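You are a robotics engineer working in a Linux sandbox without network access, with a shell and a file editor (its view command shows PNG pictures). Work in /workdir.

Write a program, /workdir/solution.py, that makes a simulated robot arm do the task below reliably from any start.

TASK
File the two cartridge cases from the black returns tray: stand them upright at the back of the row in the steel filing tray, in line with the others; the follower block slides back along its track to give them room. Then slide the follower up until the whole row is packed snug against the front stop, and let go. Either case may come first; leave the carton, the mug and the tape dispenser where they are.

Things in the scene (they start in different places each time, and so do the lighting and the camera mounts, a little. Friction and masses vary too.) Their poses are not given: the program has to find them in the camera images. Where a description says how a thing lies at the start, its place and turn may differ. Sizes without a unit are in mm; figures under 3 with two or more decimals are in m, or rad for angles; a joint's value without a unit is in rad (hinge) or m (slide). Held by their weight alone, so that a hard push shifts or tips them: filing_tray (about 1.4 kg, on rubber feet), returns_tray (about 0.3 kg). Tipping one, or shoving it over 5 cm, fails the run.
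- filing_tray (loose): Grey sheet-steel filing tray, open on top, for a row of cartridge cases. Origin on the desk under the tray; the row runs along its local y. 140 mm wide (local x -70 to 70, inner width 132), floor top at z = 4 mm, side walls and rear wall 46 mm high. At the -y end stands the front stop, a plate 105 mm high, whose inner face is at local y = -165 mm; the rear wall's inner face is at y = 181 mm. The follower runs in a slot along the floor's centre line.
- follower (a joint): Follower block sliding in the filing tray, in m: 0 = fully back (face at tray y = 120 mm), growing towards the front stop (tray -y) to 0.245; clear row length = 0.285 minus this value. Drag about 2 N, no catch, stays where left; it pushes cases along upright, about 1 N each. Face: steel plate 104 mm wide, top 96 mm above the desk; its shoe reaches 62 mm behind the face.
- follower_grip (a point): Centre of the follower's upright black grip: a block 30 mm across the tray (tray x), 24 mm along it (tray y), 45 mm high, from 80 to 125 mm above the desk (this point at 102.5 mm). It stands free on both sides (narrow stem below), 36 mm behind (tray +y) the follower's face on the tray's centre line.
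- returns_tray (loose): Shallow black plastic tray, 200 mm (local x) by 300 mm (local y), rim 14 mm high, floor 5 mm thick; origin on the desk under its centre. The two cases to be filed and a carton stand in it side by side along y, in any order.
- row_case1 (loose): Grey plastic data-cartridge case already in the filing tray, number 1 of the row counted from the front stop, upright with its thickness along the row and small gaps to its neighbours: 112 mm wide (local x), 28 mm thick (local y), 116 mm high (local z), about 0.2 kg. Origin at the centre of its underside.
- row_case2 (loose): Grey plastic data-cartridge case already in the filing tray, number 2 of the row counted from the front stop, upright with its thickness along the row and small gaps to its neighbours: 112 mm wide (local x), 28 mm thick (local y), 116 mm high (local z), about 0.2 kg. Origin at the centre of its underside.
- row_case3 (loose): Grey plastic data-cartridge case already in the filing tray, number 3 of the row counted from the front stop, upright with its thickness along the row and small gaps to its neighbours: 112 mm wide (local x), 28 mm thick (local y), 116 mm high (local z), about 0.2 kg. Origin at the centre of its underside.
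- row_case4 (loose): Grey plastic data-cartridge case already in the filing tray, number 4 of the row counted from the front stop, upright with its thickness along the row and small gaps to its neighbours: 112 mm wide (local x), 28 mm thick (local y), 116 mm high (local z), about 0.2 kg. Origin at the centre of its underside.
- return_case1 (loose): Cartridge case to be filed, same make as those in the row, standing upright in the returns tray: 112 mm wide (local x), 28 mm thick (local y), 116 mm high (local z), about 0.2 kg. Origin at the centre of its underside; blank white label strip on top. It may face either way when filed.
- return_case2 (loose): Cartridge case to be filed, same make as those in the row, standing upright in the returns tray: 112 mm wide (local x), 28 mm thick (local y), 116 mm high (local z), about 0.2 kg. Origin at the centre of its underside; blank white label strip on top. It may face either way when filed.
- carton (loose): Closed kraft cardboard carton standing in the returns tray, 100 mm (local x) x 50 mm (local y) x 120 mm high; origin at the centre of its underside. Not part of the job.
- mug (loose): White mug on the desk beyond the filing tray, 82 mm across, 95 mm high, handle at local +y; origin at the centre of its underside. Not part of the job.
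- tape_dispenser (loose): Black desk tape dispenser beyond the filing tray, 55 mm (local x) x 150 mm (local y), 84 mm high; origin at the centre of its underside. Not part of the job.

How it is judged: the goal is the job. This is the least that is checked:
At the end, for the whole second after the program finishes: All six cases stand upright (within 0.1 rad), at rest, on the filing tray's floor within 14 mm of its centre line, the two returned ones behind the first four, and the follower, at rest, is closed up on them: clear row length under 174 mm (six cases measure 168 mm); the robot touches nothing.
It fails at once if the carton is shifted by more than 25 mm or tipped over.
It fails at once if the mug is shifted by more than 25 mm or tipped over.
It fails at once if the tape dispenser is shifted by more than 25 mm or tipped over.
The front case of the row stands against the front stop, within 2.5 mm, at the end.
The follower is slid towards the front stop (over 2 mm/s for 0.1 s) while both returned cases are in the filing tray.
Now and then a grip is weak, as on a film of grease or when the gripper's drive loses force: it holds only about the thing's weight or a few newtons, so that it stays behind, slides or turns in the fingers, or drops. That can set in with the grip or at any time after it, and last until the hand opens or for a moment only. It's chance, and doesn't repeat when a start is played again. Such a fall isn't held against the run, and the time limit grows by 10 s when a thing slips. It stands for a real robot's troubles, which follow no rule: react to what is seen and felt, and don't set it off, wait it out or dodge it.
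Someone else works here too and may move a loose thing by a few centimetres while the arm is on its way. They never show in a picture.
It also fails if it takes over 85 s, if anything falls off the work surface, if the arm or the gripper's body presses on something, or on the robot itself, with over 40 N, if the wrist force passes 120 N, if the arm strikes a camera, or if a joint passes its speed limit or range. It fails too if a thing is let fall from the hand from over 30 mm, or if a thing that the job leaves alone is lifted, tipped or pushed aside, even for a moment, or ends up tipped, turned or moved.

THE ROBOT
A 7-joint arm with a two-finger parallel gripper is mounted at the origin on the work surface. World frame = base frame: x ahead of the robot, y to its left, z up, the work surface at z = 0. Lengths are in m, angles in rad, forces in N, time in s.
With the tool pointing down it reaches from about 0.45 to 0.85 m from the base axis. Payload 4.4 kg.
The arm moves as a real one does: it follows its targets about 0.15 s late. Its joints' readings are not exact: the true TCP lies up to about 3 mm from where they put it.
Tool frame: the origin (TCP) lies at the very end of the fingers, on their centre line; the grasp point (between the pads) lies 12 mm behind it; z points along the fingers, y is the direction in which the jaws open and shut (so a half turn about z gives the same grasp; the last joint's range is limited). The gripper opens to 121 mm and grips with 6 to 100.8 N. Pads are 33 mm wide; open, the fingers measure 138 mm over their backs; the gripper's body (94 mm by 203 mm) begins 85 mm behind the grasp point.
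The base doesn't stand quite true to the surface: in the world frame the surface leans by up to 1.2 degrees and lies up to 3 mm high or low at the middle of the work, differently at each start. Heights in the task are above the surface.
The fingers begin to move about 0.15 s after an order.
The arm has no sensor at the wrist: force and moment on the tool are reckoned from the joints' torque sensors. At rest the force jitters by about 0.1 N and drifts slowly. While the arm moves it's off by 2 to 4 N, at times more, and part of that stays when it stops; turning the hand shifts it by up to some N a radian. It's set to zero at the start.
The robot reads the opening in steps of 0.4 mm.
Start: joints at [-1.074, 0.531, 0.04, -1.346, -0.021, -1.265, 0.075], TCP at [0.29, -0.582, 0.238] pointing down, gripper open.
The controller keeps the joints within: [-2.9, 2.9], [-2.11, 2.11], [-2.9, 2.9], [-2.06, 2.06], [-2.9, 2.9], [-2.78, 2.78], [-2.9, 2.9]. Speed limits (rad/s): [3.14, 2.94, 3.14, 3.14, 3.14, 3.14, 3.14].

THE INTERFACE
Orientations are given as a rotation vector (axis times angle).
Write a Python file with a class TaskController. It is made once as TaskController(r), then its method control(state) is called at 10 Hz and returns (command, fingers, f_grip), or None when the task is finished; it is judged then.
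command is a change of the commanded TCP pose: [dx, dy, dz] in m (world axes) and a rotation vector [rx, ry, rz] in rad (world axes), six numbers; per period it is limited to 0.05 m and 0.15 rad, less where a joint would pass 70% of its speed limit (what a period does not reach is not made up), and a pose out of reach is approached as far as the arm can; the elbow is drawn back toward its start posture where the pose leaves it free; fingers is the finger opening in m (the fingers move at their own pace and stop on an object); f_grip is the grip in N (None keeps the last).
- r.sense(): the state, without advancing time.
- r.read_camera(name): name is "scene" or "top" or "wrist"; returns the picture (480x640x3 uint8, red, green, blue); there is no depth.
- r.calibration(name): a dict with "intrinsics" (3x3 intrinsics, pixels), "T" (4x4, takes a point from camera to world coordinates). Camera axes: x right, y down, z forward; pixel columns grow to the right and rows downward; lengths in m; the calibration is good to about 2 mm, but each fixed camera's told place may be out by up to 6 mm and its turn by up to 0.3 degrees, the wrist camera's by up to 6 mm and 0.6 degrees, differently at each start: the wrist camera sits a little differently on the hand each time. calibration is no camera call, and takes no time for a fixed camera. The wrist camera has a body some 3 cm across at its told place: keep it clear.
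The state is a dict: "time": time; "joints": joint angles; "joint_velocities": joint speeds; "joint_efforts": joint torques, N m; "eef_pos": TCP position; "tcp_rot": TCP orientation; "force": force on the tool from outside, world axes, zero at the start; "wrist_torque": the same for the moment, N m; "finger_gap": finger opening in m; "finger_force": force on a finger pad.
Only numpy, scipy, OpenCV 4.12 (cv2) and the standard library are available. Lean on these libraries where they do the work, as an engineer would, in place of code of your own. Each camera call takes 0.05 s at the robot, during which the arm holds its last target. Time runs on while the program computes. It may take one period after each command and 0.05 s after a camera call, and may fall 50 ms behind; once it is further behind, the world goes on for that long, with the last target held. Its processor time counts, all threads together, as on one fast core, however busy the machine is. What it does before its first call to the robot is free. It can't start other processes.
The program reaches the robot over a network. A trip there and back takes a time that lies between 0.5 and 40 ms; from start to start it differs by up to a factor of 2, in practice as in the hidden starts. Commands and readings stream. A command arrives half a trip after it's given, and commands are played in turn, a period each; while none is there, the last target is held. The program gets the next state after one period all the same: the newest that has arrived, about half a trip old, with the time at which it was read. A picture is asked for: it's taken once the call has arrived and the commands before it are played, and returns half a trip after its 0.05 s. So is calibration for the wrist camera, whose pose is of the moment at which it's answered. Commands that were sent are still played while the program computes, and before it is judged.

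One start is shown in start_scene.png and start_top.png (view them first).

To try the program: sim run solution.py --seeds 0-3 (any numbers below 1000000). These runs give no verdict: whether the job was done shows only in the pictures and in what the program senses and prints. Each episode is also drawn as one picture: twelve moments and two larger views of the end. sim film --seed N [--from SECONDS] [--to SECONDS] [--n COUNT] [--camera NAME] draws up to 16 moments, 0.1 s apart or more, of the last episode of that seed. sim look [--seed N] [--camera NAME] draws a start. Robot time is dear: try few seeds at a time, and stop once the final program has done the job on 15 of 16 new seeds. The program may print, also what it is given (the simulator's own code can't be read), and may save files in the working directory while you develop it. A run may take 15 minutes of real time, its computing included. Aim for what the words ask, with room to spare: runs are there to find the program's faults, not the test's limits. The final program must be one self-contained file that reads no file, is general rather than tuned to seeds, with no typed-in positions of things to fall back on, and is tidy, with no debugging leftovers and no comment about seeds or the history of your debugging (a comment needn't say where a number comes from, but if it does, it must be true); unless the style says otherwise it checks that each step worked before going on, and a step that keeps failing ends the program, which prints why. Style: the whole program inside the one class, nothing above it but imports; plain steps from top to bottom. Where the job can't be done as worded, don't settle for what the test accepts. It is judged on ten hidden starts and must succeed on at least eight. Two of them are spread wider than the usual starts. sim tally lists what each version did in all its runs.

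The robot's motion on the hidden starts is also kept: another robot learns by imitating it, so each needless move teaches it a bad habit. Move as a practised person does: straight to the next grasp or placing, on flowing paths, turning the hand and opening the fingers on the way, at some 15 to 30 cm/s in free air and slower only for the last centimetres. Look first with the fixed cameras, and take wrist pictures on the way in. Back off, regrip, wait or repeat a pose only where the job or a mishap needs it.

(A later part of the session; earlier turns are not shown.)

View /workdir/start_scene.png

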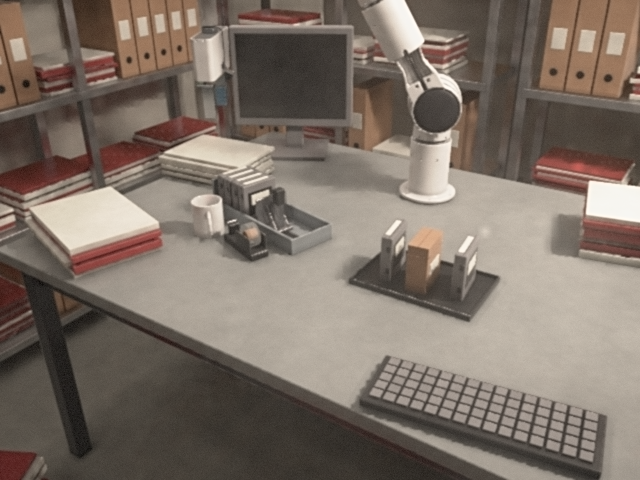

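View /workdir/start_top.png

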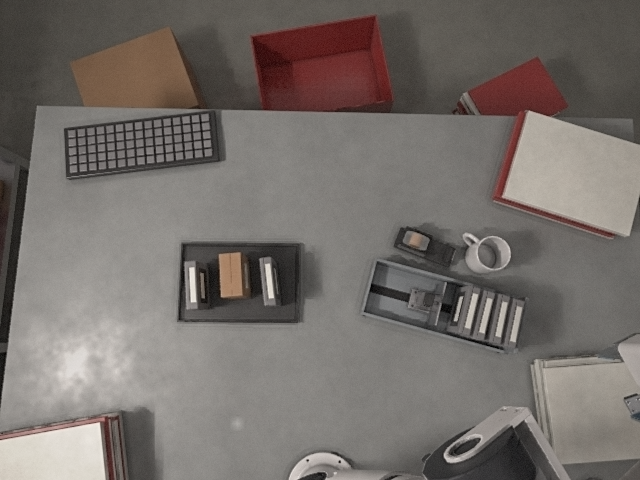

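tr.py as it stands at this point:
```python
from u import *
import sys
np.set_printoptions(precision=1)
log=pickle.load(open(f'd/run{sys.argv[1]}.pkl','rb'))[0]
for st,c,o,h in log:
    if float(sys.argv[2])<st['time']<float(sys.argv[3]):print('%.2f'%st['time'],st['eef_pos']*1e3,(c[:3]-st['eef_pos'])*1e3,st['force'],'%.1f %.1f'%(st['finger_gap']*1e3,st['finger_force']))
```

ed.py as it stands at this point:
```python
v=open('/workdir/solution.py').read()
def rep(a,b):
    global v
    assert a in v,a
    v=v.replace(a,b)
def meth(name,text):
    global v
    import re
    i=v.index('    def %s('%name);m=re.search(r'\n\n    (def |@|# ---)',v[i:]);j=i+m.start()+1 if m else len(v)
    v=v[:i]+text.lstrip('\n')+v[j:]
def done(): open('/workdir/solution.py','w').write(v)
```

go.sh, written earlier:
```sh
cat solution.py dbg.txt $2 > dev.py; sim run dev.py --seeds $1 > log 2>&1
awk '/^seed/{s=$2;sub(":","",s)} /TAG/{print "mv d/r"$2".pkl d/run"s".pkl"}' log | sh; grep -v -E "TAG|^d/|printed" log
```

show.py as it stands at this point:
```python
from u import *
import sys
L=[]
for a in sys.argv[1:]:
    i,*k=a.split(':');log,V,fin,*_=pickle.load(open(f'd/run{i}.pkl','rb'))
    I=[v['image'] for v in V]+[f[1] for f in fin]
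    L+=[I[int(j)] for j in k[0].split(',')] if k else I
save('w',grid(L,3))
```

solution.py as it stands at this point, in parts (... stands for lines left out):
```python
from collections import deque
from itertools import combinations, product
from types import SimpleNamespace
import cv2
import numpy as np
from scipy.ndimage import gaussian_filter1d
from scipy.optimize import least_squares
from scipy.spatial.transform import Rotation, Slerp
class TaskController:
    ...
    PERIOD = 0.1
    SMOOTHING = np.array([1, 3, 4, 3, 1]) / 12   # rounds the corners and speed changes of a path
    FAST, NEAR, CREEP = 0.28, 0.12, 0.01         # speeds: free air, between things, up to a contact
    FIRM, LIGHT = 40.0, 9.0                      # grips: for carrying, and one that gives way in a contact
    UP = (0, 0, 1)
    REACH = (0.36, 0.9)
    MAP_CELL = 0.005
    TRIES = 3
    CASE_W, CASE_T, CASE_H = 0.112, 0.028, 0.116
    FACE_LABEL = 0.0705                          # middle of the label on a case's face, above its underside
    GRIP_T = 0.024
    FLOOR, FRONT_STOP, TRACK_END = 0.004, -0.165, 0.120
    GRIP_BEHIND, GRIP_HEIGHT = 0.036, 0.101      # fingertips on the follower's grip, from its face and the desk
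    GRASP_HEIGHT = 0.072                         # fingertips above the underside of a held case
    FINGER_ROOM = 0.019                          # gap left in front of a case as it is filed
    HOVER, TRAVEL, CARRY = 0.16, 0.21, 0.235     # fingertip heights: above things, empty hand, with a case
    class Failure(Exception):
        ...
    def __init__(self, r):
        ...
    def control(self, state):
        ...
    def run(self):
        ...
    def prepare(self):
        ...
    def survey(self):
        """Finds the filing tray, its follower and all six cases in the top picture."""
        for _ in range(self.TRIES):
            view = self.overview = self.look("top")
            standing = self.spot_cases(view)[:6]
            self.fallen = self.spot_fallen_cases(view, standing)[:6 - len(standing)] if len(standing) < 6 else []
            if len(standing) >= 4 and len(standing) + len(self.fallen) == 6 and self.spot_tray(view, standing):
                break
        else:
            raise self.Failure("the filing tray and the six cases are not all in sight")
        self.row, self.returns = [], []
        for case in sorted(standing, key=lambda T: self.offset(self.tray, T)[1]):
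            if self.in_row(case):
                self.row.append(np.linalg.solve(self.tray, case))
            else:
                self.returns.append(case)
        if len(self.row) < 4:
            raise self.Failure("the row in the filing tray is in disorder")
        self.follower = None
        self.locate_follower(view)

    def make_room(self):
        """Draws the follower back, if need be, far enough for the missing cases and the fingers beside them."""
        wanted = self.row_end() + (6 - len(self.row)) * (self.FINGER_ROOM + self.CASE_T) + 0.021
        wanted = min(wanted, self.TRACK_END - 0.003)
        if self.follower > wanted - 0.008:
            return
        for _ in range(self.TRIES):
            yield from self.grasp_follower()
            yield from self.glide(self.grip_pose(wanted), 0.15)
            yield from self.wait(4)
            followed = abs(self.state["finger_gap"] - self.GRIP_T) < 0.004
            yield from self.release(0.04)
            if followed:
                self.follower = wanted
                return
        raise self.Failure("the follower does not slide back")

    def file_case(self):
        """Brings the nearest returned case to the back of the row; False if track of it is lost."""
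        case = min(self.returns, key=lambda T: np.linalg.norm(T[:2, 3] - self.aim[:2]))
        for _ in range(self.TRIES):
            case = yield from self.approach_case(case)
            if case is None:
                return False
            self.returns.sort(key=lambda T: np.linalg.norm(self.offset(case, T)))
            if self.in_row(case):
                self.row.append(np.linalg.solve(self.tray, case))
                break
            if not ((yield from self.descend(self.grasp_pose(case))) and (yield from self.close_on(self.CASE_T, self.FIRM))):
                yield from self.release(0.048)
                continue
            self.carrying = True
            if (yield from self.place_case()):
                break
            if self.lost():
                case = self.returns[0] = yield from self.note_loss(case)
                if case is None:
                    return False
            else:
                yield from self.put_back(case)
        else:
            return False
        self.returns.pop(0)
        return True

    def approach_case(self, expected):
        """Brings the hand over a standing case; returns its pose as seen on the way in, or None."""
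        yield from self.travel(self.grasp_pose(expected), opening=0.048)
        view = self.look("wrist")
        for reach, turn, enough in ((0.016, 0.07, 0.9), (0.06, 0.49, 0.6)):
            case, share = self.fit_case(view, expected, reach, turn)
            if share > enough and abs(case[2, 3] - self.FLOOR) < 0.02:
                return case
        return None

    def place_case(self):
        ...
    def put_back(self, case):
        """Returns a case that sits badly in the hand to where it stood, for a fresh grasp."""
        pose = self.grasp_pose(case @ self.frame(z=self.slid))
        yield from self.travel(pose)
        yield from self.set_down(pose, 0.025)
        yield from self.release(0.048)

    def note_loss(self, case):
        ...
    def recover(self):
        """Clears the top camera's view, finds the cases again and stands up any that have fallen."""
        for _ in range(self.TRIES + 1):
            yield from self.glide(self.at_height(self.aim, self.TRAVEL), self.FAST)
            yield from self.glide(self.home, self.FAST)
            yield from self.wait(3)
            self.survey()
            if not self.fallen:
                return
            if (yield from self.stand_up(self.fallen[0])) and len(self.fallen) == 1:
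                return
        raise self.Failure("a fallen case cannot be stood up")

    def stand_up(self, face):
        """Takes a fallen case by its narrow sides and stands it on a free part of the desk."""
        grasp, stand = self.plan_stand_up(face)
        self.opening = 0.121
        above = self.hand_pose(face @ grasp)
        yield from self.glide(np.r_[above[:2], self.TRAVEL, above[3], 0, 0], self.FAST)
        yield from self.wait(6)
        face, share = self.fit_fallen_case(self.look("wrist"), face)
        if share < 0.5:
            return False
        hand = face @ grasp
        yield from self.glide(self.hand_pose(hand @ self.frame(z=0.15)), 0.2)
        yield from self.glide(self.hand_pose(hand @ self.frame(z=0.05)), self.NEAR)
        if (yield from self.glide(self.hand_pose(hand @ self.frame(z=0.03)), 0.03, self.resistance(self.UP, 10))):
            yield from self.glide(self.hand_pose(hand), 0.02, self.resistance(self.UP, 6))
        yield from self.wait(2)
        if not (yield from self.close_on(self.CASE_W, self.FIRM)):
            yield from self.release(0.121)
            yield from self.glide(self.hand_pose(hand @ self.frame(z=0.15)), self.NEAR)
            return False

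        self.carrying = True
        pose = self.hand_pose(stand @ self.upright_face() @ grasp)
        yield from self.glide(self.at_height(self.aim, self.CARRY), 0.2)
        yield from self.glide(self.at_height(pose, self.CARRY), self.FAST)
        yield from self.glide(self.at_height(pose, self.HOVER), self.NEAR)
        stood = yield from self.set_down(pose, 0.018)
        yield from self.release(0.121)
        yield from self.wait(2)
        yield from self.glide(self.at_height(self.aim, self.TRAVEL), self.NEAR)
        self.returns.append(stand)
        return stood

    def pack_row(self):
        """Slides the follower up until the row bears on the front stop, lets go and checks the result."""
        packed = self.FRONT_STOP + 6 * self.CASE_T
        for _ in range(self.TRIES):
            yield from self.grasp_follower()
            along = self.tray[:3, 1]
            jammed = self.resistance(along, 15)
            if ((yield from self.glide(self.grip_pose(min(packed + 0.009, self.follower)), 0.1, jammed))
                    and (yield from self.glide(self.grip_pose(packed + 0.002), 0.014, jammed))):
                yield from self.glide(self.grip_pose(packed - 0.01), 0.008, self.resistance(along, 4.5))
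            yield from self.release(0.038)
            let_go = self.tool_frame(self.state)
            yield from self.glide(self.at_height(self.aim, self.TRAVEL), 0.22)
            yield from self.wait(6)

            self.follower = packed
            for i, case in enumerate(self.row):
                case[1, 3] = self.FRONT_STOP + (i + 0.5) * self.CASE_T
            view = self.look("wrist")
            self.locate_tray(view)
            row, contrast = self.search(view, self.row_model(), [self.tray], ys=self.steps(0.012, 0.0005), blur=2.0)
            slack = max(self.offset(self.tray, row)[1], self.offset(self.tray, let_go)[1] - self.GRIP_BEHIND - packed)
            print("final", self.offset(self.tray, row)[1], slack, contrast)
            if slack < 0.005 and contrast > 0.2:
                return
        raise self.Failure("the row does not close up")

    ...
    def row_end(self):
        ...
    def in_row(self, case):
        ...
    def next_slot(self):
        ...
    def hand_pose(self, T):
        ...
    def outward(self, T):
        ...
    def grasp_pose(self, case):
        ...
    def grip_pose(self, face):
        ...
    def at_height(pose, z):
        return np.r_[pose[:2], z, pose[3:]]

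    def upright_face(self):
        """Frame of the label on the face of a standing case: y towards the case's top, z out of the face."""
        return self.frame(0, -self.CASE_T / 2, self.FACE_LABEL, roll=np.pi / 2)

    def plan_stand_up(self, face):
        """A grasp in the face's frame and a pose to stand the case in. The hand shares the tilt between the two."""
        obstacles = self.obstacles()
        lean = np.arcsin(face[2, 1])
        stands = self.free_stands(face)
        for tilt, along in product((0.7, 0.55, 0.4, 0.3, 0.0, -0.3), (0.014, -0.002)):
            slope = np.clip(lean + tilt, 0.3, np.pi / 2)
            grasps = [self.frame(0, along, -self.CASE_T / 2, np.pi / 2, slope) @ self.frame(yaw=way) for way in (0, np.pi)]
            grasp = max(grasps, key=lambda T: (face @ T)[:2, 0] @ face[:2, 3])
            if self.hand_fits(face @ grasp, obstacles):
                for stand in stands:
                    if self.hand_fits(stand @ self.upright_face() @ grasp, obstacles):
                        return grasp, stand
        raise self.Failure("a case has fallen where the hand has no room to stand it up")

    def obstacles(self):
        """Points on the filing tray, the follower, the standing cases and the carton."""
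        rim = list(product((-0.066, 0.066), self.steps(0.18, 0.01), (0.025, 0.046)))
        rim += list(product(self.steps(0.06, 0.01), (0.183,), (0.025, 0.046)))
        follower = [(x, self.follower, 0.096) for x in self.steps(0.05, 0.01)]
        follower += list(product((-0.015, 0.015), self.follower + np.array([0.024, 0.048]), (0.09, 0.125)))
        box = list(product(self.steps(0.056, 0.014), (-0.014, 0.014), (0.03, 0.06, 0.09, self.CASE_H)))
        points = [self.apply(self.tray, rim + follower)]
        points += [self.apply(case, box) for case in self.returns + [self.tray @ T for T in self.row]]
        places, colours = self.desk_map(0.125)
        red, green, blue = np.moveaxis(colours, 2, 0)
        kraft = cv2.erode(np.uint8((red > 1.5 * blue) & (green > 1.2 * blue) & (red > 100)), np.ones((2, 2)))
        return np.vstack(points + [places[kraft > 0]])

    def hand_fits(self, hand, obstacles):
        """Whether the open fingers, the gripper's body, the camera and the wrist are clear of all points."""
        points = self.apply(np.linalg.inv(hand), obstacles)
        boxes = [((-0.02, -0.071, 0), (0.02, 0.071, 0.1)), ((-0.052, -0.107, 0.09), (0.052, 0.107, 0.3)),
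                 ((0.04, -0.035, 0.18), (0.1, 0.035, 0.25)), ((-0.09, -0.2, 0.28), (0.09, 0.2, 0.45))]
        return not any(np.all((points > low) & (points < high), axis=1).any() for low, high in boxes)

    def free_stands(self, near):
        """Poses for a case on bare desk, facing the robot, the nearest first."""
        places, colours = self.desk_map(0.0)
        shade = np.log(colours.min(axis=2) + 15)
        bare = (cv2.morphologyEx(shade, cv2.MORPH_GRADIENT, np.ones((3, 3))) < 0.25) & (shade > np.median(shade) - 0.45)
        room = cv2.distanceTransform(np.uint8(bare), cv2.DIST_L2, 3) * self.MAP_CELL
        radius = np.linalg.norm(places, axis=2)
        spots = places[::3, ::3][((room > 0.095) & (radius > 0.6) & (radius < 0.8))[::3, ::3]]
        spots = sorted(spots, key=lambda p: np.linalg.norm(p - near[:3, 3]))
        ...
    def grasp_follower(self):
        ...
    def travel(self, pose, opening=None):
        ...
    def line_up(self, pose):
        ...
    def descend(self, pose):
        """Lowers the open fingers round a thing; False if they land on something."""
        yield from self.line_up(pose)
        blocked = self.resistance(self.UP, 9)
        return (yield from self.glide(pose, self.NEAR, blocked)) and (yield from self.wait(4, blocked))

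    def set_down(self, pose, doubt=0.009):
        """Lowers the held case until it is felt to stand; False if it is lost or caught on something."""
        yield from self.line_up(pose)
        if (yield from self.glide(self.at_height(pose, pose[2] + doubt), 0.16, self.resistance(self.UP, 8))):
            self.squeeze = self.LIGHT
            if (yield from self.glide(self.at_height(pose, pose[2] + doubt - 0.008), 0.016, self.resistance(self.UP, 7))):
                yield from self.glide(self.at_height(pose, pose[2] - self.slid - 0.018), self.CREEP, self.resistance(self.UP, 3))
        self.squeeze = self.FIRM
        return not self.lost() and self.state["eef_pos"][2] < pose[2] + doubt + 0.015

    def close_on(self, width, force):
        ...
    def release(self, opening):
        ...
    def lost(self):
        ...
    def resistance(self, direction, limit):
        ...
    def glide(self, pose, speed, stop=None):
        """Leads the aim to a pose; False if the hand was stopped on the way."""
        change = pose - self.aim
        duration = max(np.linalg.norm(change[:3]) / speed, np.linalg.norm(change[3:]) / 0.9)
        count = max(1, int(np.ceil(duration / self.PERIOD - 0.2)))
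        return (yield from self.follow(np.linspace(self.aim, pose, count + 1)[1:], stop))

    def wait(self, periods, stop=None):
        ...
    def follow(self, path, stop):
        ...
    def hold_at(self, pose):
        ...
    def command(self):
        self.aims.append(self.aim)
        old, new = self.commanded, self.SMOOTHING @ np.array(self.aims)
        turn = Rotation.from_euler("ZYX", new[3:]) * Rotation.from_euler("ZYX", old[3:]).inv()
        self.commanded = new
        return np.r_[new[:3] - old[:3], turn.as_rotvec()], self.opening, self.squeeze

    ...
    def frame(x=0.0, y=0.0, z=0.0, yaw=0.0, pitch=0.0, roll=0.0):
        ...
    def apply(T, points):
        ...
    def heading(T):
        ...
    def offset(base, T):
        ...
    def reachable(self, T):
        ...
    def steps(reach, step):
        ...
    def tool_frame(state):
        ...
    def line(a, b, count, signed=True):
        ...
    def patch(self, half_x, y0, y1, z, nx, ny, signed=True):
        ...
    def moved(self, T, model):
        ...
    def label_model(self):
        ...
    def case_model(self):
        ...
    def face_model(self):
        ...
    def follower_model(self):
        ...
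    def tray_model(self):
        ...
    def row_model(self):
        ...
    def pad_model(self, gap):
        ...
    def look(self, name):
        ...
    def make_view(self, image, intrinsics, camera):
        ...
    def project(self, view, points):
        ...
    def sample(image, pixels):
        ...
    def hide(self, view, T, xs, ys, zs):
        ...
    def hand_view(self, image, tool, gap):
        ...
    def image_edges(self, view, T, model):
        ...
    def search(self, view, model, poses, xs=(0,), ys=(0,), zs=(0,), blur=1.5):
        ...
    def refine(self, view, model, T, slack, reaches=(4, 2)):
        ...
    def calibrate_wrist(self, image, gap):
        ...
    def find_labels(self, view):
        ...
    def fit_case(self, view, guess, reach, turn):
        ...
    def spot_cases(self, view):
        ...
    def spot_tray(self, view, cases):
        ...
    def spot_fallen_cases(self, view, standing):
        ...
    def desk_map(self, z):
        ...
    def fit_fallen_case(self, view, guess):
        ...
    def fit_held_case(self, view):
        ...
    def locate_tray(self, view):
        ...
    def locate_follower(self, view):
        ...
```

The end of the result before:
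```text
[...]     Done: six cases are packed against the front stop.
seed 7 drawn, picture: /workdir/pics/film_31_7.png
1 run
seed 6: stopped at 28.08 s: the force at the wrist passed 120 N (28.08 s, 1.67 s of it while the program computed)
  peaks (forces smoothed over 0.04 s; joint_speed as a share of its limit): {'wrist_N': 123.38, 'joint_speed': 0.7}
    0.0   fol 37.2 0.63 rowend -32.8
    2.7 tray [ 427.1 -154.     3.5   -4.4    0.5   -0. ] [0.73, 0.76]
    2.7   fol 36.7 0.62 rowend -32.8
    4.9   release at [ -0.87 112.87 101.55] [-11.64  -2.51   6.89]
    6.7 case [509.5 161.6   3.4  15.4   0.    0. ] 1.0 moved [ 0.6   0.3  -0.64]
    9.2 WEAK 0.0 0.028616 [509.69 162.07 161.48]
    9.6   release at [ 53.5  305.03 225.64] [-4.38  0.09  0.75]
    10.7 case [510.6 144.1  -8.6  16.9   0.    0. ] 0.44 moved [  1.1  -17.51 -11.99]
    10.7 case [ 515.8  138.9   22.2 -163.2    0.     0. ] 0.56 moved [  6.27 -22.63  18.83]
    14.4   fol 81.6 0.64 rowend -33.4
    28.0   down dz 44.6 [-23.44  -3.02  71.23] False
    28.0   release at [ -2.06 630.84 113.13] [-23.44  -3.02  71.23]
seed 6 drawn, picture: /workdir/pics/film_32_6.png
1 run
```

```bash
cd /workdir; sim film --seed 6 --from 17 --to 28.1 --n 12; python3 show.py 7:3,6,9,-3; python3 tr.py 7 50.8 53.2
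```

View /workdir/pics/film_32_6.png

View /workdir/pics/w.png

```text
picture: /workdir/pics/part_0_6.png
50.83 [506.1 308.1 105.5] [ -4.5 -26.6  -0.6] [ 2.   5.1 -1. ] 24.3 9.0
50.92 [504.6 297.7 105.3] [ -4.1 -23.1  -0.5] [ 2.7  5.6 -2.7] 24.3 9.0
51.02 [503.2 288.1 105.1] [ -3.3 -17.7  -0.3] [ 3.3  5.5 -5.3] 24.3 9.0
51.12 [502.  279.8 105. ] [ -2.4 -11.5  -0.1] [ 4.8  5.6 -7.2] 24.3 9.0
51.23 [500.8 273.8 104.9] [-1.4 -6.9 -0. ] [ 3.6  5.8 -7. ] 24.3 9.0
51.33 [500.1 270.3 104.8] [-0.9 -4.7  0. ] [ 3.6  6.  -6.8] 24.3 9.0
51.42 [499.9 268.4 104.8] [-0.9 -4.   0. ] [ 3.6  6.5 -7.2] 24.3 9.0
51.52 [499.7 267.1 104.8] [-0.8 -3.7  0.1] [ 3.8  6.6 -7. ] 24.3 9.0
51.62 [499.4 265.8 104.7] [-0.6 -3.3  0.1] [ 3.7  6.9 -6.2] 24.3 9.0
51.73 [499.1 264.8 104.7] [-0.5 -3.1  0.2] [ 3.6  7.5 -6.3] 24.3 9.0
51.83 [498.9 264.  104.7] [-0.3 -3.1  0.2] [ 3.4  7.9 -6.2] 24.3 8.9
51.92 [498.7 263.3 104.7] [-0.3 -3.1  0.2] [ 3.6  7.6 -6.3] 24.3 8.9
52.02 [498.6 262.5 104.6] [-0.2 -3.1  0.2] [ 3.3  7.2 -6.3] 24.3 8.9
52.12 [498.4 261.7 104.6] [-0.3 -3.1  0.2] [ 3.1  6.9 -6.6] 24.3 8.9
52.23 [498.2 261.3 104.6] [-0.1 -3.5  0.2] [ 2.5  8.2 -6.6] 24.3 8.9
52.33 [497.9 260.9 104.6] [ 0.1 -3.9  0.2] [ 1.7  8.7 -6.1] 24.3 8.9
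52.42 [497.6 260.3 104.6] [ 0.3 -4.1  0.2] [ 1.5  9.2 -5.7] 23.9 8.9
52.52 [497.3 259.7 104.5] [ 0.4 -4.3  0.3] [ 1.3  9.3 -6.1] 23.9 8.9
52.62 [497.1 259.1 104.6] [ 0.5 -4.5  0.3] [ 0.7  9.8 -6.1] 23.9 8.9
52.73 [496.8 258.4 104.5] [ 0.6 -4.6  0.3] [ 0.6 10.2 -6.4] 23.9 8.9
52.83 [496.6 257.7 104.5] [ 0.7 -4.6  0.3] [ 0.3 10.3 -6.5] 23.9 8.9
52.92 [496.4 257.  104.5] [ 0.9 -4.4  0.3] [ 0.2 10.3 -6.7] 23.9 8.9
53.02 [496.2 256.1 104.5] [ 1.  -3.8  0.3] [-1.   5.9 -3.4] 24.7 1.9
53.12 [496.1 252.5 104.8] [ 1.1 -0.3  1.8] [-2.6  2.2  0.3] 34.9 0.0
```

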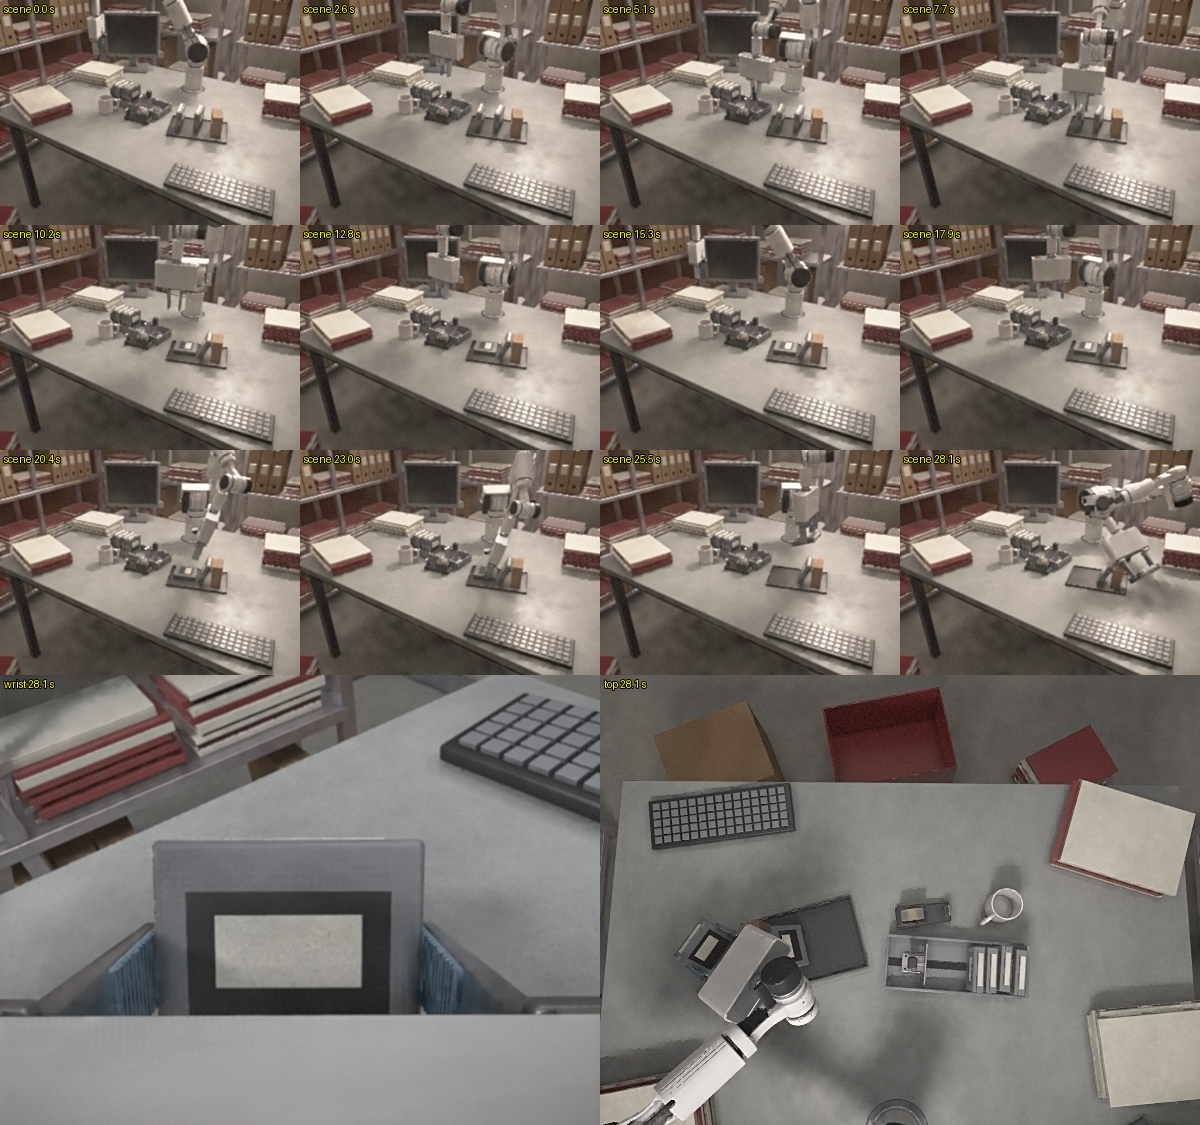

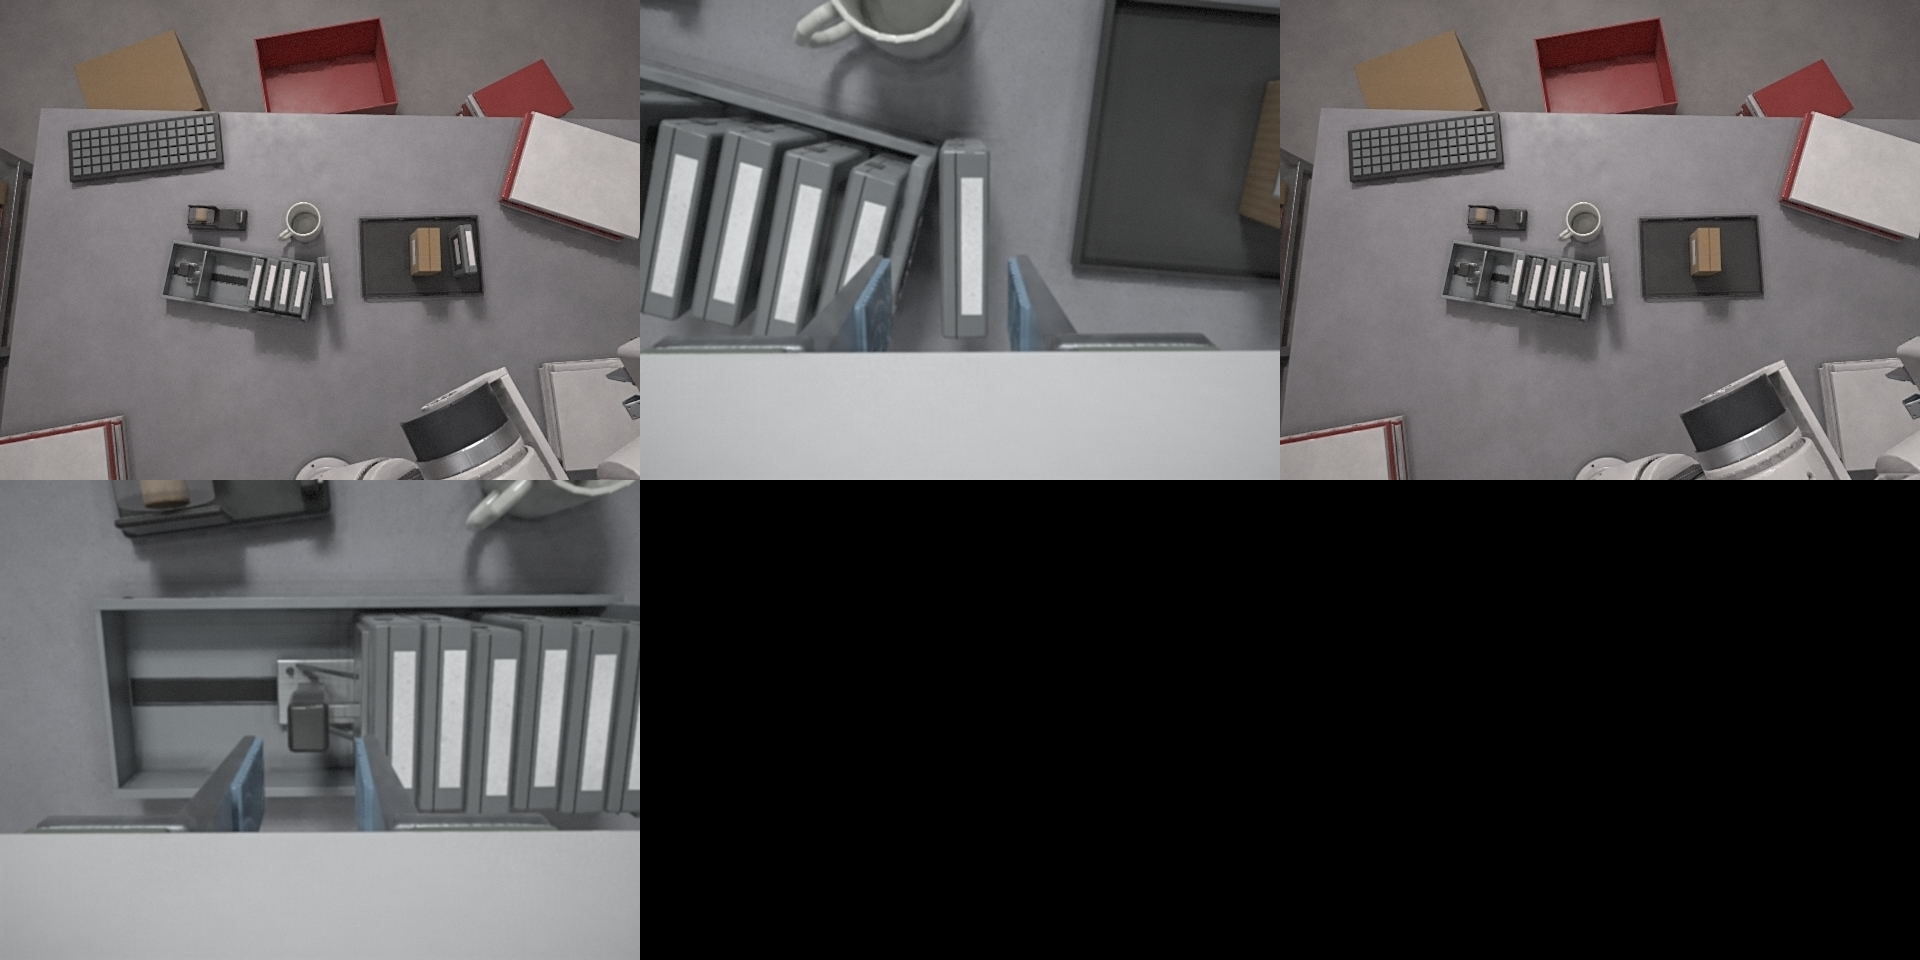

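```bash
cd /workdir; python3 - <<'E'
from ed import *
meth('plan_stand_up','''
    def plan_stand_up(self, face):
        """A grasp in the face's frame and a pose to stand the case in. The hand shares the tilt between the two."""
        obstacles = self.obstacles()
        lean = np.arcsin(face[2, 1])
        stands = self.free_stands(face)
        for tilt, along in product((0.7, 0.55, 0.4, 0.3, 0.0, -0.3), (0.014, -0.002)):
            slope = np.clip(lean + tilt, 0.3, np.pi / 2)
            grasps = [self.frame(0, along, -self.CASE_T / 2, np.pi / 2, slope) @ self.frame(yaw=way) for way in (0, np.pi)]
            grasp = max(grasps, key=lambda T: (face @ T)[:2, 0] @ face[:2, 3])
            if self.hand_fits(face @ grasp, obstacles):
                for stand in stands:
                    if self.hand_fits(stand @ self.upright_face() @ grasp, obstacles):
                        return grasp, stand
        raise self.Failure("a case has fallen where the hand has no room to stand it up")
''')
meth('hand_fits','''
    def hand_fits(self, hand, obstacles):
        """Whether the wrist is within reach, and it, the open fingers, the body and the camera clear all points."""
        wrist = self.apply(hand, (0, 0, 0.42))
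        if not 0.46 < np.hypot(*wrist[:2]) < 0.82 or wrist[0] < 0.3 or abs(self.heading(hand)) > 2.3:
            return False
        points = self.apply(np.linalg.inv(hand), obstacles)
        boxes = [((-0.02, -0.071, 0), (0.02, 0.071, 0.1)), ((-0.052, -0.107, 0.09), (0.052, 0.107, 0.3)),
                 ((0.04, -0.035, 0.18), (0.1, 0.035, 0.25)), ((-0.09, -0.2, 0.28), (0.09, 0.2, 0.5))]
        return not any(np.all((points > low) & (points < high), axis=1).any() for low, high in boxes)
''')
meth('free_stands','''
    def free_stands(self, face):
        """Poses for a fallen case on bare desk, with room for the hand before its face; the least change first."""
        places, colours = self.desk_map(0.0)
        shade = np.log(colours.min(axis=2) + 15)
        bare = (cv2.morphologyEx(shade, cv2.MORPH_GRADIENT, np.ones((3, 3))) < 0.25) & (shade > np.median(shade) - 0.45)
        room = cv2.distanceTransform(np.uint8(bare), cv2.DIST_L2, 3) * self.MAP_CELL
        radius = np.linalg.norm(places, axis=2)
        spots = places[::5, ::5][((room > 0.09) & (radius > 0.47) & (radius < 0.8))[::5, ::5]]
        stands = []
        for spot, turn in product(spots, self.steps(1.5, 0.5)):
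            stand = self.frame(*spot, self.heading(face) + turn)
            under_hand = (self.apply(stand, (0, -0.12, 0)) - places[0, 0])[:2] / self.MAP_CELL
            if self.sample(room, under_hand[None, None])[0, 0] > 0.06:
                stands.append((np.linalg.norm(spot - face[:3, 3]) + 0.15 * abs(turn), stand))
        return [stand for _, stand in sorted(stands, key=lambda item: item[0])]
''')
rep("""        places, colours = self.desk_map(0.125)
""","""        points += [self.apply(face @ np.linalg.inv(self.upright_face()), box) for face in self.fallen[1:]]
        places, colours = self.desk_map(0.125)
""")
rep("the standing cases and the carton","the other cases and the carton")
rep("""        yield from self.line_up(pose)
        if (yield from self.glide(self.at_height(pose, pose[2] + doubt), 0.16, self.resistance(self.UP, 8))):
            self.squeeze = self.LIGHT
""","""        yield from self.line_up(pose)
        self.squeeze = self.LIGHT
        if (yield from self.glide(self.at_height(pose, pose[2] + doubt), 0.16, self.resistance(self.UP, 8))):
""")
rep("""        return (yield from self.follow(np.linspace(self.aim, pose, count + 1)[1:], stop))
""",'''        path = np.linspace(self.aim, pose, count + 1)
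        radius = np.linalg.norm(path[:, :2], axis=1, keepdims=True)
        path[:, :2] *= np.maximum(1, min(radius[0, 0], radius[-1, 0], 0.46) / radius)
        return (yield from self.follow(path[1:], stop))

    def settle(self):
        """Lets the hand come to rest, and makes up for any motion that the arm's limits cut short."""
        goal = self.aim
        yield from self.wait(8)
        actual = self.hand_pose(self.tool_frame(self.state))
        if not self.lost() and np.any(np.abs(actual - goal) > (0.004, 0.004, 0.004, 0.02, 0.02, 0.02)):
            self.commanded = actual
            self.hold_at(actual)
            yield from self.glide(goal, self.NEAR)
            yield from self.wait(6)
''')
rep("Leads the aim to a pose; False","Leads the aim to a pose, keeping its distance from the base; False")
rep("""        yield from self.wait(6)
        face, share""","""        yield from self.settle()
        face, share""")
rep("""            yield from self.wait(3)
            self.survey()""","""            yield from self.settle()
            self.survey()""")
rep("""        yield from self.glide(self.at_height(pose, self.HOVER), self.NEAR)
""","""        yield from self.settle()
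""")
rep("""z=0.15)), 0.2)
""","""z=0.15)), 0.2)
        yield from self.settle()
""")
rep("/ 0.9)","/ 0.7)")
rep("""        turn = Rotation.from_euler("ZYX", new""","""        new = old + (new - old) / max(1, np.linalg.norm(new[:3] - old[:3]) / 0.045)
        turn = Rotation.from_euler("ZYX", new""")
rep("""        for _ in range(self.TRIES):
            case = yield from self.approach_case(case)""","""        for opening in (0.046, 0.036, 0.036):
            case = yield from self.approach_case(case, opening)""")
rep("approach_case(self, expected)","approach_case(self, expected, opening)");rep("opening=0.048)","opening)");rep("release(0.048)","release(0.036)")
rep("""                yield from self.glide(self.grip_pose(packed - 0.01), 0.008, self.resistance(along, 4.5))
""","""                # A tray that slides easily gives way before the stop is felt, so the stroke is bounded too.
                felt, limit = self.resistance(along, 3.5), self.grip_pose(packed - 0.002)[:3]
                yield from self.glide(self.grip_pose(packed - 0.012), 0.008,
                                      lambda: felt() or (self.state["eef_pos"] - limit) @ along < 0)
""")
rep("+ 0.021\n","+ 0.024\n")
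done()
import pickle,numpy as np
for i in (3,4,7):
    L=pickle.load(open(f'd/run{i}.pkl','rb'))[0];q=np.array([l[0]['joints'] for l in L]);k=q[:,3].argmin();print(q[k].round(2),L[k][0]['eef_pos'])
E
dr(){ (cat drop.txt; echo DELAY=$2) > x.txt; sh go.sh $1 x.txt; }; dr 6 0.6
```

```text
[-0.32  0.16  0.21 -1.94 -0.04 -1.04  0.23] [ 0.43701104 -0.10321456  0.22027893]
[ 0.57  0.47  0.05 -1.94 -0.04 -0.73  0.34] [0.4390478  0.25818401 0.07586128]
[-0.22  0.11  0.2  -2.   -0.03 -1.03  0.52] [ 0.41853902 -0.05542296  0.22246363]
seed 6: stopped at 47.48 s: the force at the wrist passed 120 N (47.48 s, 1.69 s of it while the program computed)
  peaks (forces smoothed over 0.04 s; joint_speed as a share of its limit): {'wrist_N': 123.71, 'joint_speed': 0.38}
    0.0   fol 37.2 0.63 rowend -32.8
    2.7 tray [ 426.9 -153.9    3.2   -4.4    0.8    0. ] [0.73, 0.81]
    2.7   fol 36.7 0.67 rowend -32.8
    5.0   release at [ -0.98 116.87 101.52] [-12.28  -3.59   6.6 ]
    6.8 case [509.5 161.6   3.4  15.5   0.    0. ] 1.0 moved [ 0.57  0.29 -0.63]
    9.4 WEAK 0.0 0.028616 [509.62 162.07 181.44]
    9.8   release at [ 49.43 284.76 231.47] [-5.18  0.82  0.21]
    13.6   fol 84.7 0.6 rowend -33.3
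    31.6   down dz 2.4 [-6.88 -4.99  0.45] True
    31.6   release at [248.57 395.94  70.91] [-6.88 -4.99  0.45]
    36.5 case [699.5 222.6  -2.8  13.1   0.    0. ] 1.0 moved [-0.53 -2.42 -2.83]
    41.1 held [  0.5  -0.2 -73.1  -0.1   0.    0. ] 0.88
    41.1 tray [ 428.3 -152.4    4.3   -4.3    0.5   -0. ] [0.62, 0.57]
    43.6   down dz -4.9 [-4.08 -1.17  2.98] True
    43.6   release at [ 0.16 -0.05 71.15] [-4.08 -1.17  2.98]
    46.4 case [465.8 304.2  -2.3  16.1   0.    0. ] 0.74 moved [ 1.51  1.4  -6.34]
    46.4 case [465.8 304.2  -2.3  16.1   0.    0. ] 0.74 moved [ 1.51  1.4  -6.34]
    47.5   release at [  2.67 458.04 125.84] [-37.21 -14.93 133.15]
seed 6 drawn, picture: /workdir/pics/film_33_6.png
1 run
```

View /workdir/pics/film_33_6.png

```bash
cd /workdir; grep -n -A8 "def descend\|def line_up\|def grasp_follower" solution.py
```

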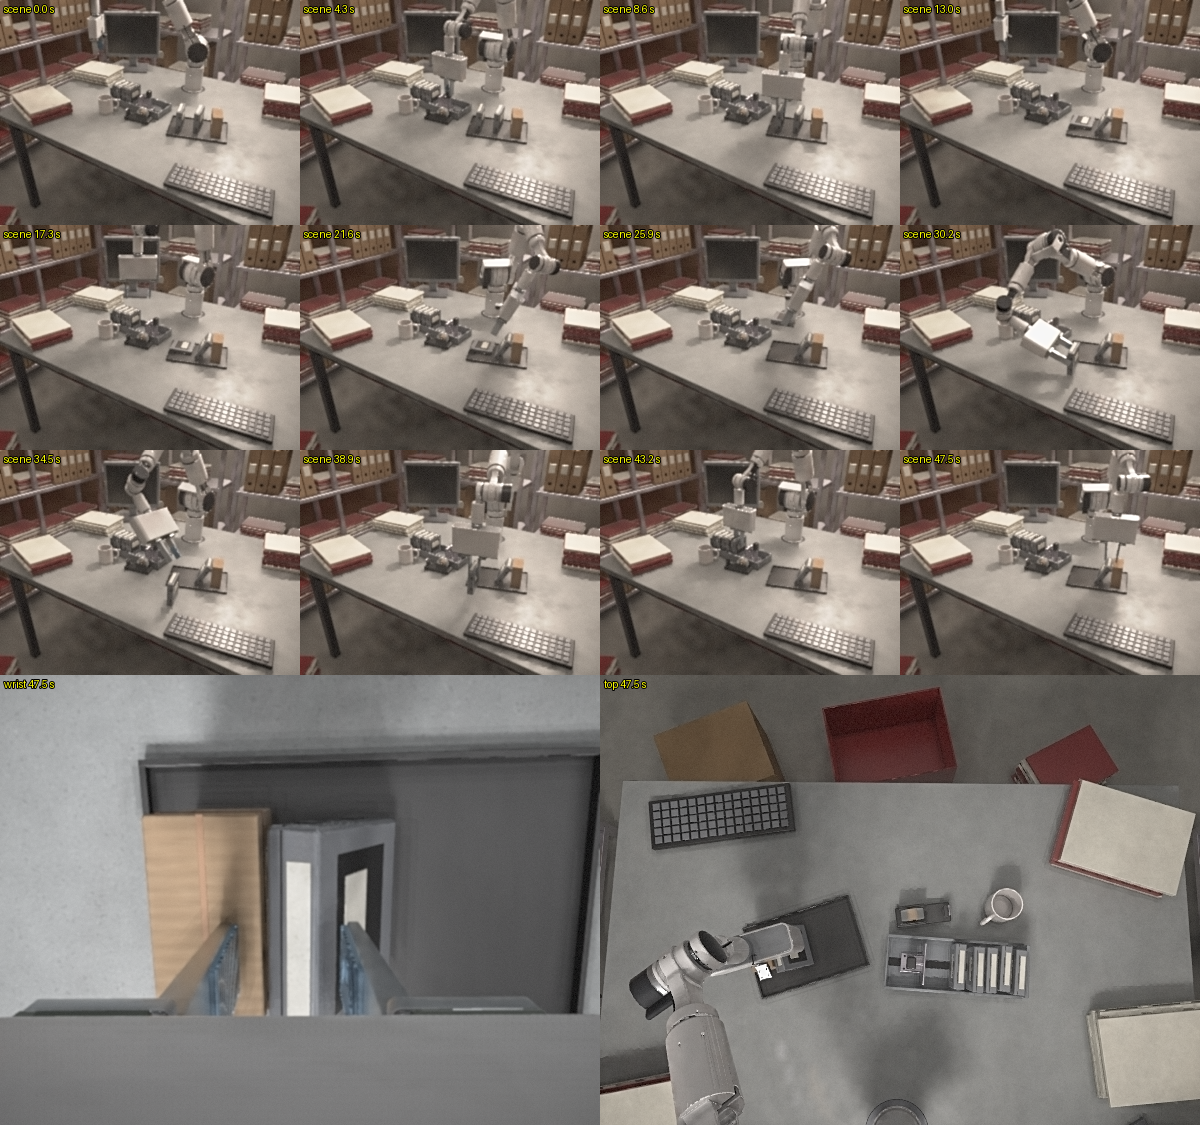

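```text
358:    def grasp_follower(self):
359-        for _ in range(self.TRIES):
360-            yield from self.travel(self.grip_pose(self.follower), opening=0.04)
361-            view = self.look("wrist")
362-            self.locate_tray(view)
363-            self.locate_follower(view)
364-            if (yield from self.descend(self.grip_pose(self.follower))) and (yield from self.close_on(self.GRIP_T, self.LIGHT)):
365-                return
366-            yield from self.release(0.04)
--
381:    def line_up(self, pose):
382-        """Takes out the sideways error that a picture showed, before the hand gets down between things."""
383-        error = np.linalg.norm(pose[:2] - self.aim[:2]) + 0.05 * abs(pose[3] - self.aim[3])
384-        yield from self.glide(self.at_height(pose, self.aim[2] - 0.008), self.NEAR)
385-        if error > 0.015:
386-            yield from self.wait(2)
387-
388:    def descend(self, pose):
389-        """Lowers the open fingers round a thing; False if they land on something."""
390-        yield from self.line_up(pose)
391-        blocked = self.resistance(self.UP, 9)
392-        return (yield from self.glide(pose, self.NEAR, blocked)) and (yield from self.wait(4, blocked))
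393-
394-    def set_down(self, pose, doubt=0.009):
395-        """Lowers the held case until it is felt to stand; False if it is lost or caught on something."""
396-        yield from self.line_up(pose)
```

```bash
cd /workdir; sh go.sh 10-15
```

```text
seed 10: ran (31.92 s, 1.11 s of it while the program computed)
  peaks (forces smoothed over 0.04 s; joint_speed as a share of its limit): {'wrist_N': 17.04, 'joint_speed': 0.17}
    0.0   fol 4.6 0.68 rowend -32.9
    2.8 tray [ 515.7 -139.2    1.6  -11.     0.     0. ] [0.61, 0.59]
    2.8   fol 4.1 0.48 rowend -32.9
    5.3   release at [ -1.61 115.44 101.8 ] [-9.96 -3.09 11.22]
    7.8 case [451.8 264.2   5.7  46.8   0.    0. ] 0.68 moved [-2.86 -2.64  1.65]
    7.8 case [451.8 264.2   5.7  46.8   0.    0. ] 0.68 moved [-2.86 -2.64  1.65]
    12.3 held [  0.4  -0.3 -75.1   0.4   0.    0. ] 0.9
    12.3 tray [ 517.  -136.2    1.6  -10.5    0.     0. ] [0.59, 0.59]
    14.8   down dz -3.0 [-3.01  0.82 15.51] True
    14.8   release at [ 0.43 -0.11 73.01] [-3.01  0.82 15.51]
    17.6 case [ 390.   314.5    8.1 -142.     0.     0. ] 1.0 moved [-0.94 -4.27  4.05]
    21.9 held [  0.8  -0.4 -72.4 179.9   0.    0. ] 0.93
    21.9 tray [ 516.4 -136.8    1.6  -10.8    0.     0. ] [0.59, 0.5]
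    24.2   down dz -1.6 [-0.14 -2.01  8.1 ] True
    24.2   release at [ 0.31 47.1  74.44] [-0.14 -2.01  8.1 ]
    25.6 tray [ 515.9 -138.3    1.6  -10.9    0.     0. ] [0.49, 0.42]
    25.6   fol 83.6 0.49 rowend 61.1
    28.9   release at [  0.83  39.24 101.27] [ 5.61  6.66 -1.01]
    30.3 tray [ 516.2 -138.3    1.6  -10.8    0.     0. ] [0.59, 0.55]
    final 0.0004999999999999771 0.0004999999999999771 0.71889377
    Done: six cases are packed against the front stop.
seed 11: ran (31.98 s, 1.12 s of it while the program computed)
  peaks (forces smoothed over 0.04 s; joint_speed as a share of its limit): {'wrist_N': 19.06, 'joint_speed': 0.16}
    0.0   fol 20.9 0.72 rowend -30.1
    2.8 tray [ 503.  -152.    -5.3  -14.    -0.    -0.3] [0.74, 0.58]
    2.8   fol 19.4 0.6 rowend -30.1
    5.2   release at [ -0.93 117.87 101.8 ] [-5.03 -1.52  8.71]
    7.3 case [543.7 265.   -4.8  22.1   0.    0. ] 0.65 moved [ 6.95 -0.22 -8.83]
    7.3 case [543.7 265.   -4.8  22.1   0.    0. ] 0.65 moved [ 6.95 -0.22 -8.83]
    12.1 held [  1.    0.5 -69.1   0.2   0.    0. ] 0.9
    12.1 tray [ 503.4 -152.1   -5.3  -14.    -0.    -0.3] [0.63, 0.73]
    13.8   down dz 5.1 [-0.51  0.28  3.87] True
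    13.8   release at [ 0.45  2.52 81.05] [-0.51  0.28  3.87]
    16.8 case [560.  361.9  -6.3   2.3   0.    0. ] 1.0 moved [  6.86   0.84 -10.3 ]
    21.5 held [ -0.4   0.6 -71.8   0.1   0.    0. ] 0.9
    21.5 tray [ 502.8 -151.7   -5.3  -14.    -0.    -0.3] [0.54, 0.62]
    23.8   down dz -1.0 [-0.45  1.83 18.43] True
    23.8   release at [ 0.23 49.54 74.99] [-0.45  1.83 18.43]
    25.2 tray [ 503.4 -150.9   -5.3  -13.9   -0.    -0.3] [0.49, 0.58]
    25.2   fol 84.9 0.59 rowend 63.9
    28.9   release at [  0.92  40.14 101.88] [ 2.11  9.91 11.27]
    30.3 tray [ 503.2 -151.3   -5.3  -14.    -0.    -0.3] [0.62, 0.65]
    final -0.0015000000000000024 0.0011919680042737357 0.6808997
    Done: six cases are packed against the front stop.
seed 12: ran (33.64 s, 0.92 s of it while the program computed)
  peaks (forces smoothed over 0.04 s; joint_speed as a share of its limit): {'wrist_N': 17.7, 'joint_speed': 0.18}
    0.0   fol 3.0 0.66 rowend -30.5
    3.7 tray [479.6 121.4  -3.  -10.1  -0.5  -0.2] [0.81, 0.7]
    3.7   fol 3.0 0.62 rowend -30.5
    6.2   release at [ -1.44 118.21 101.55] [-8.23 -2.28  8.45]
    8.8 case [ 567.5 -196.4    1.5  -30.8    0.     0. ] 1.0 moved [-1.5  -1.1  -2.48]
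    13.0 held [  0.2  -0.  -70.6  -0.3   0.    0. ] 1.0
    13.0 tray [480.2 121.8  -3.  -10.   -0.5  -0.2] [0.65, 0.7]
    15.5   down dz -3.1 [-2.27  0.66 18.49] True
    15.5   release at [ 0.51  2.12 72.88] [-2.27  0.66 18.49]
    18.4 case [ 491.1 -358.9    3.2  -40.1    0.     0. ] 1.0 moved [-1.22 -1.64 -0.8 ]
    23.2 held [  0.6  -0.3 -68.6  -0.1   0.    0. ] 1.0
    23.2 tray [479.5 122.1  -3.  -10.1  -0.5  -0.2] [0.58, 0.6]
    25.3   down dz 1.2 [-2.62  1.68 18.78] True
    25.3   release at [ 0.66 49.33 77.16] [-2.62  1.68 18.78]
    26.7 tray [478.2 121.9  -3.  -10.1  -0.5  -0.2] [0.44, 0.49]
    26.7   fol 86.5 0.57 rowend 63.5
    30.6   release at [  1.39  40.27 102.22] [0.87 9.58 5.47]
    32.0 tray [479.5 122.7  -3.  -10.   -0.5  -0.2] [0.62, 0.69]
    final -0.0005000000000000092 -0.0005000000000000092 0.74744266
    Done: six cases are packed against the front stop.
seed 13: ran (34.53 s, 0.87 s of it while the program computed)
  peaks (forces smoothed over 0.04 s; joint_speed as a share of its limit): {'wrist_N': 18.73, 'joint_speed': 0.19}
    0.0   fol -5.3 0.49 rowend -30.8
    4.1 tray [519.6 236.5   2.2  -7.6   0.   -0.1] [0.57, 0.6]
    4.1   fol -5.3 0.66 rowend -30.8
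    6.6   release at [ -1.5  117.79 101.98] [-4.33 -3.23 13.74]
    9.6 case [ 611.1 -174.8   -0.6   -1.5    0.     0. ] 1.0 moved [-5.73 -2.12 -4.64]
    14.0 held [ -1.    0.1 -73.1   0.2   0.    0. ] 1.0
    14.0 tray [520.3 237.1   2.2  -7.5   0.   -0.1] [0.59, 0.68]
    16.3   down dz -2.6 [-0.11 -1.67 10.35] True
    16.3   release at [-0.03  2.03 73.4 ] [-0.11 -1.67 10.35]
    19.3 case [ 586.  -271.5   -0.3  176.4    0.     0. ] 1.0 moved [-5.71 -3.59 -4.34]
    24.3 held [  -1.2    0.3  -73.2 -179.8    0.     0. ] 0.96
    24.3 tray [519.7 237.1   2.2  -7.5   0.   -0.1] [0.59, 0.66]
    26.6   down dz -2.1 [-0.07 -0.94 16.75] True
    26.6   release at [-0.01 49.03 73.89] [-0.07 -0.94 16.75]
    28.0 tray [518.1 237.2   2.2  -7.5   0.   -0.1] [0.4, 0.41]
    28.0   fol 85.7 0.62 rowend 63.2
    31.4   release at [  0.75  41.25 101.3 ] [ 9.29  6.41 -1.93]
    32.8 tray [518.8 237.4   2.2  -7.4   0.   -0.1] [0.52, 0.55]
    final 5.5046144222042046e-17 5.5046144222042046e-17 0.6662856
    Done: six cases are packed against the front stop.
seed 14: ran (32.79 s, 0.87 s of it while the program computed)
  peaks (forces smoothed over 0.04 s; joint_speed as a share of its limit): {'wrist_N': 19.84, 'joint_speed': 0.24}
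    0.0   fol 0.4 0.76 rowend -31.1
    3.6 tray [538.6  85.   -2.8   9.4  -0.1  -0.2] [0.76, 0.75]
    3.6   fol -0.6 0.63 rowend -31.1
    6.1   release at [ -1.76 117.2  100.61] [-5.17 -4.02  4.57]
    8.6 case [ 476.7 -210.4   -0.     3.5    0.     0. ] 1.0 moved [-0.47 -3.62 -4.  ]
    12.7 held [  0.3   0.1 -68.7  -0.    0.   -0. ] 1.0
    12.7 tray [539.1  85.8  -2.8   9.5  -0.1  -0.2] [0.6, 0.69]
    14.9   down dz -2.2 [1.17 0.66 4.45] True
    14.9   release at [ 0.02  1.84 73.84] [1.17 0.66 4.45]
    17.5 case [ 461.4 -306.     1.6   24.2    0.     0. ] 1.0 moved [-1.21 -3.22 -2.45]
    22.1 held [ -1.4   0.2 -73.1  -0.1   0.   -0. ] 1.0
    22.1 tray [538.5  85.7  -2.8   9.5  -0.1  -0.2] [0.45, 0.56]
    24.4   down dz -1.8 [-2.08  1.78 16.38] True
    24.4   release at [-0.05 48.67 74.23] [-2.08  1.78 16.38]
    25.8 tray [537.9  85.6  -2.8   9.4  -0.1  -0.2] [0.41, 0.43]
    25.8   fol 85.4 0.57 rowend 62.9
    29.7   release at [  1.31  40.08 101.75] [-1.83 11.82 15.27]
    31.1 tray [538.4  86.3  -2.8   9.4  -0.1  -0.2] [0.55, 0.63]
    final -0.0005000000000000068 0.00018336036311690507 0.73040545
    Done: six cases are packed against the front stop.
seed 15: ran (31.89 s, 1.13 s of it while the program computed)
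  peaks (forces smoothed over 0.04 s; joint_speed as a share of its limit): {'wrist_N': 17.78, 'joint_speed': 0.16}
    0.0   fol 36.6 0.71 rowend -33.9
    3.3 tray [ 623.3 -100.8   -5.3  -13.8    0.5    0.3] [0.82, 0.65]
    3.3   fol 37.6 0.53 rowend -33.9
    5.6   release at [ -0.83 113.14 101.62] [-11.49  -0.68  11.12]
    7.5 case [517.6 207.8   0.9 -12.3   0.    0. ] 0.94 moved [-1.3  -3.1  -3.11]
    11.6 held [  1.4  -0.7 -70.9  -0.3   0.   -0. ] 0.9
    11.6 tray [ 623.3 -101.    -5.3  -13.8    0.5    0.3] [0.61, 0.72]
    13.9   down dz -1.2 [-6.49  1.22 12.29] True
    13.9   release at [ 0.24 -1.3  74.85] [-6.49  1.22 12.29]
    16.4 case [524.4 274.3  -1.1 178.6   0.    0. ] 0.65 moved [-2.17 -4.63 -5.14]
    16.4 case [524.4 274.3  -1.1 178.6   0.    0. ] 0.65 moved [-2.17 -4.63 -5.14]
    20.9 held [  1.3  -0.3 -70.2 179.8   0.    0. ] 0.93
    20.9 tray [624.  -95.9  -5.3 -13.8   0.5   0.3] [0.57, 0.67]
    23.4   down dz -3.7 [-6.21  1.33 11.05] True
    23.4   release at [ 0.17 45.7  72.26] [-6.21  1.33 11.05]
    24.9 tray [ 622.  -100.4   -5.3  -13.8    0.5    0.3] [0.53, 0.54]
    24.9   fol 84.1 0.54 rowend 60.1
    28.8   release at [  1.15  38.16 100.79] [ 4.29 10.54 -1.41]
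    30.2 tray [ 622.8 -100.4   -5.3  -13.8    0.5    0.3] [0.67, 0.79]
    final -0.0020000000000000074 -0.0020000000000000074 0.78955585
    Done: six cases are packed against the front stop.
seed 10 drawn, picture: /workdir/pics/film_39_10.png
seed 11 drawn, picture: /workdir/pics/film_39_11.png
seed 12 drawn, picture: /workdir/pics/film_39_12.png
seed 13 drawn, picture: /workdir/pics/film_39_13.png
seed 14 drawn, picture: /workdir/pics/film_39_14.png
seed 15 drawn, picture: /workdir/pics/film_39_15.png
6 run
```

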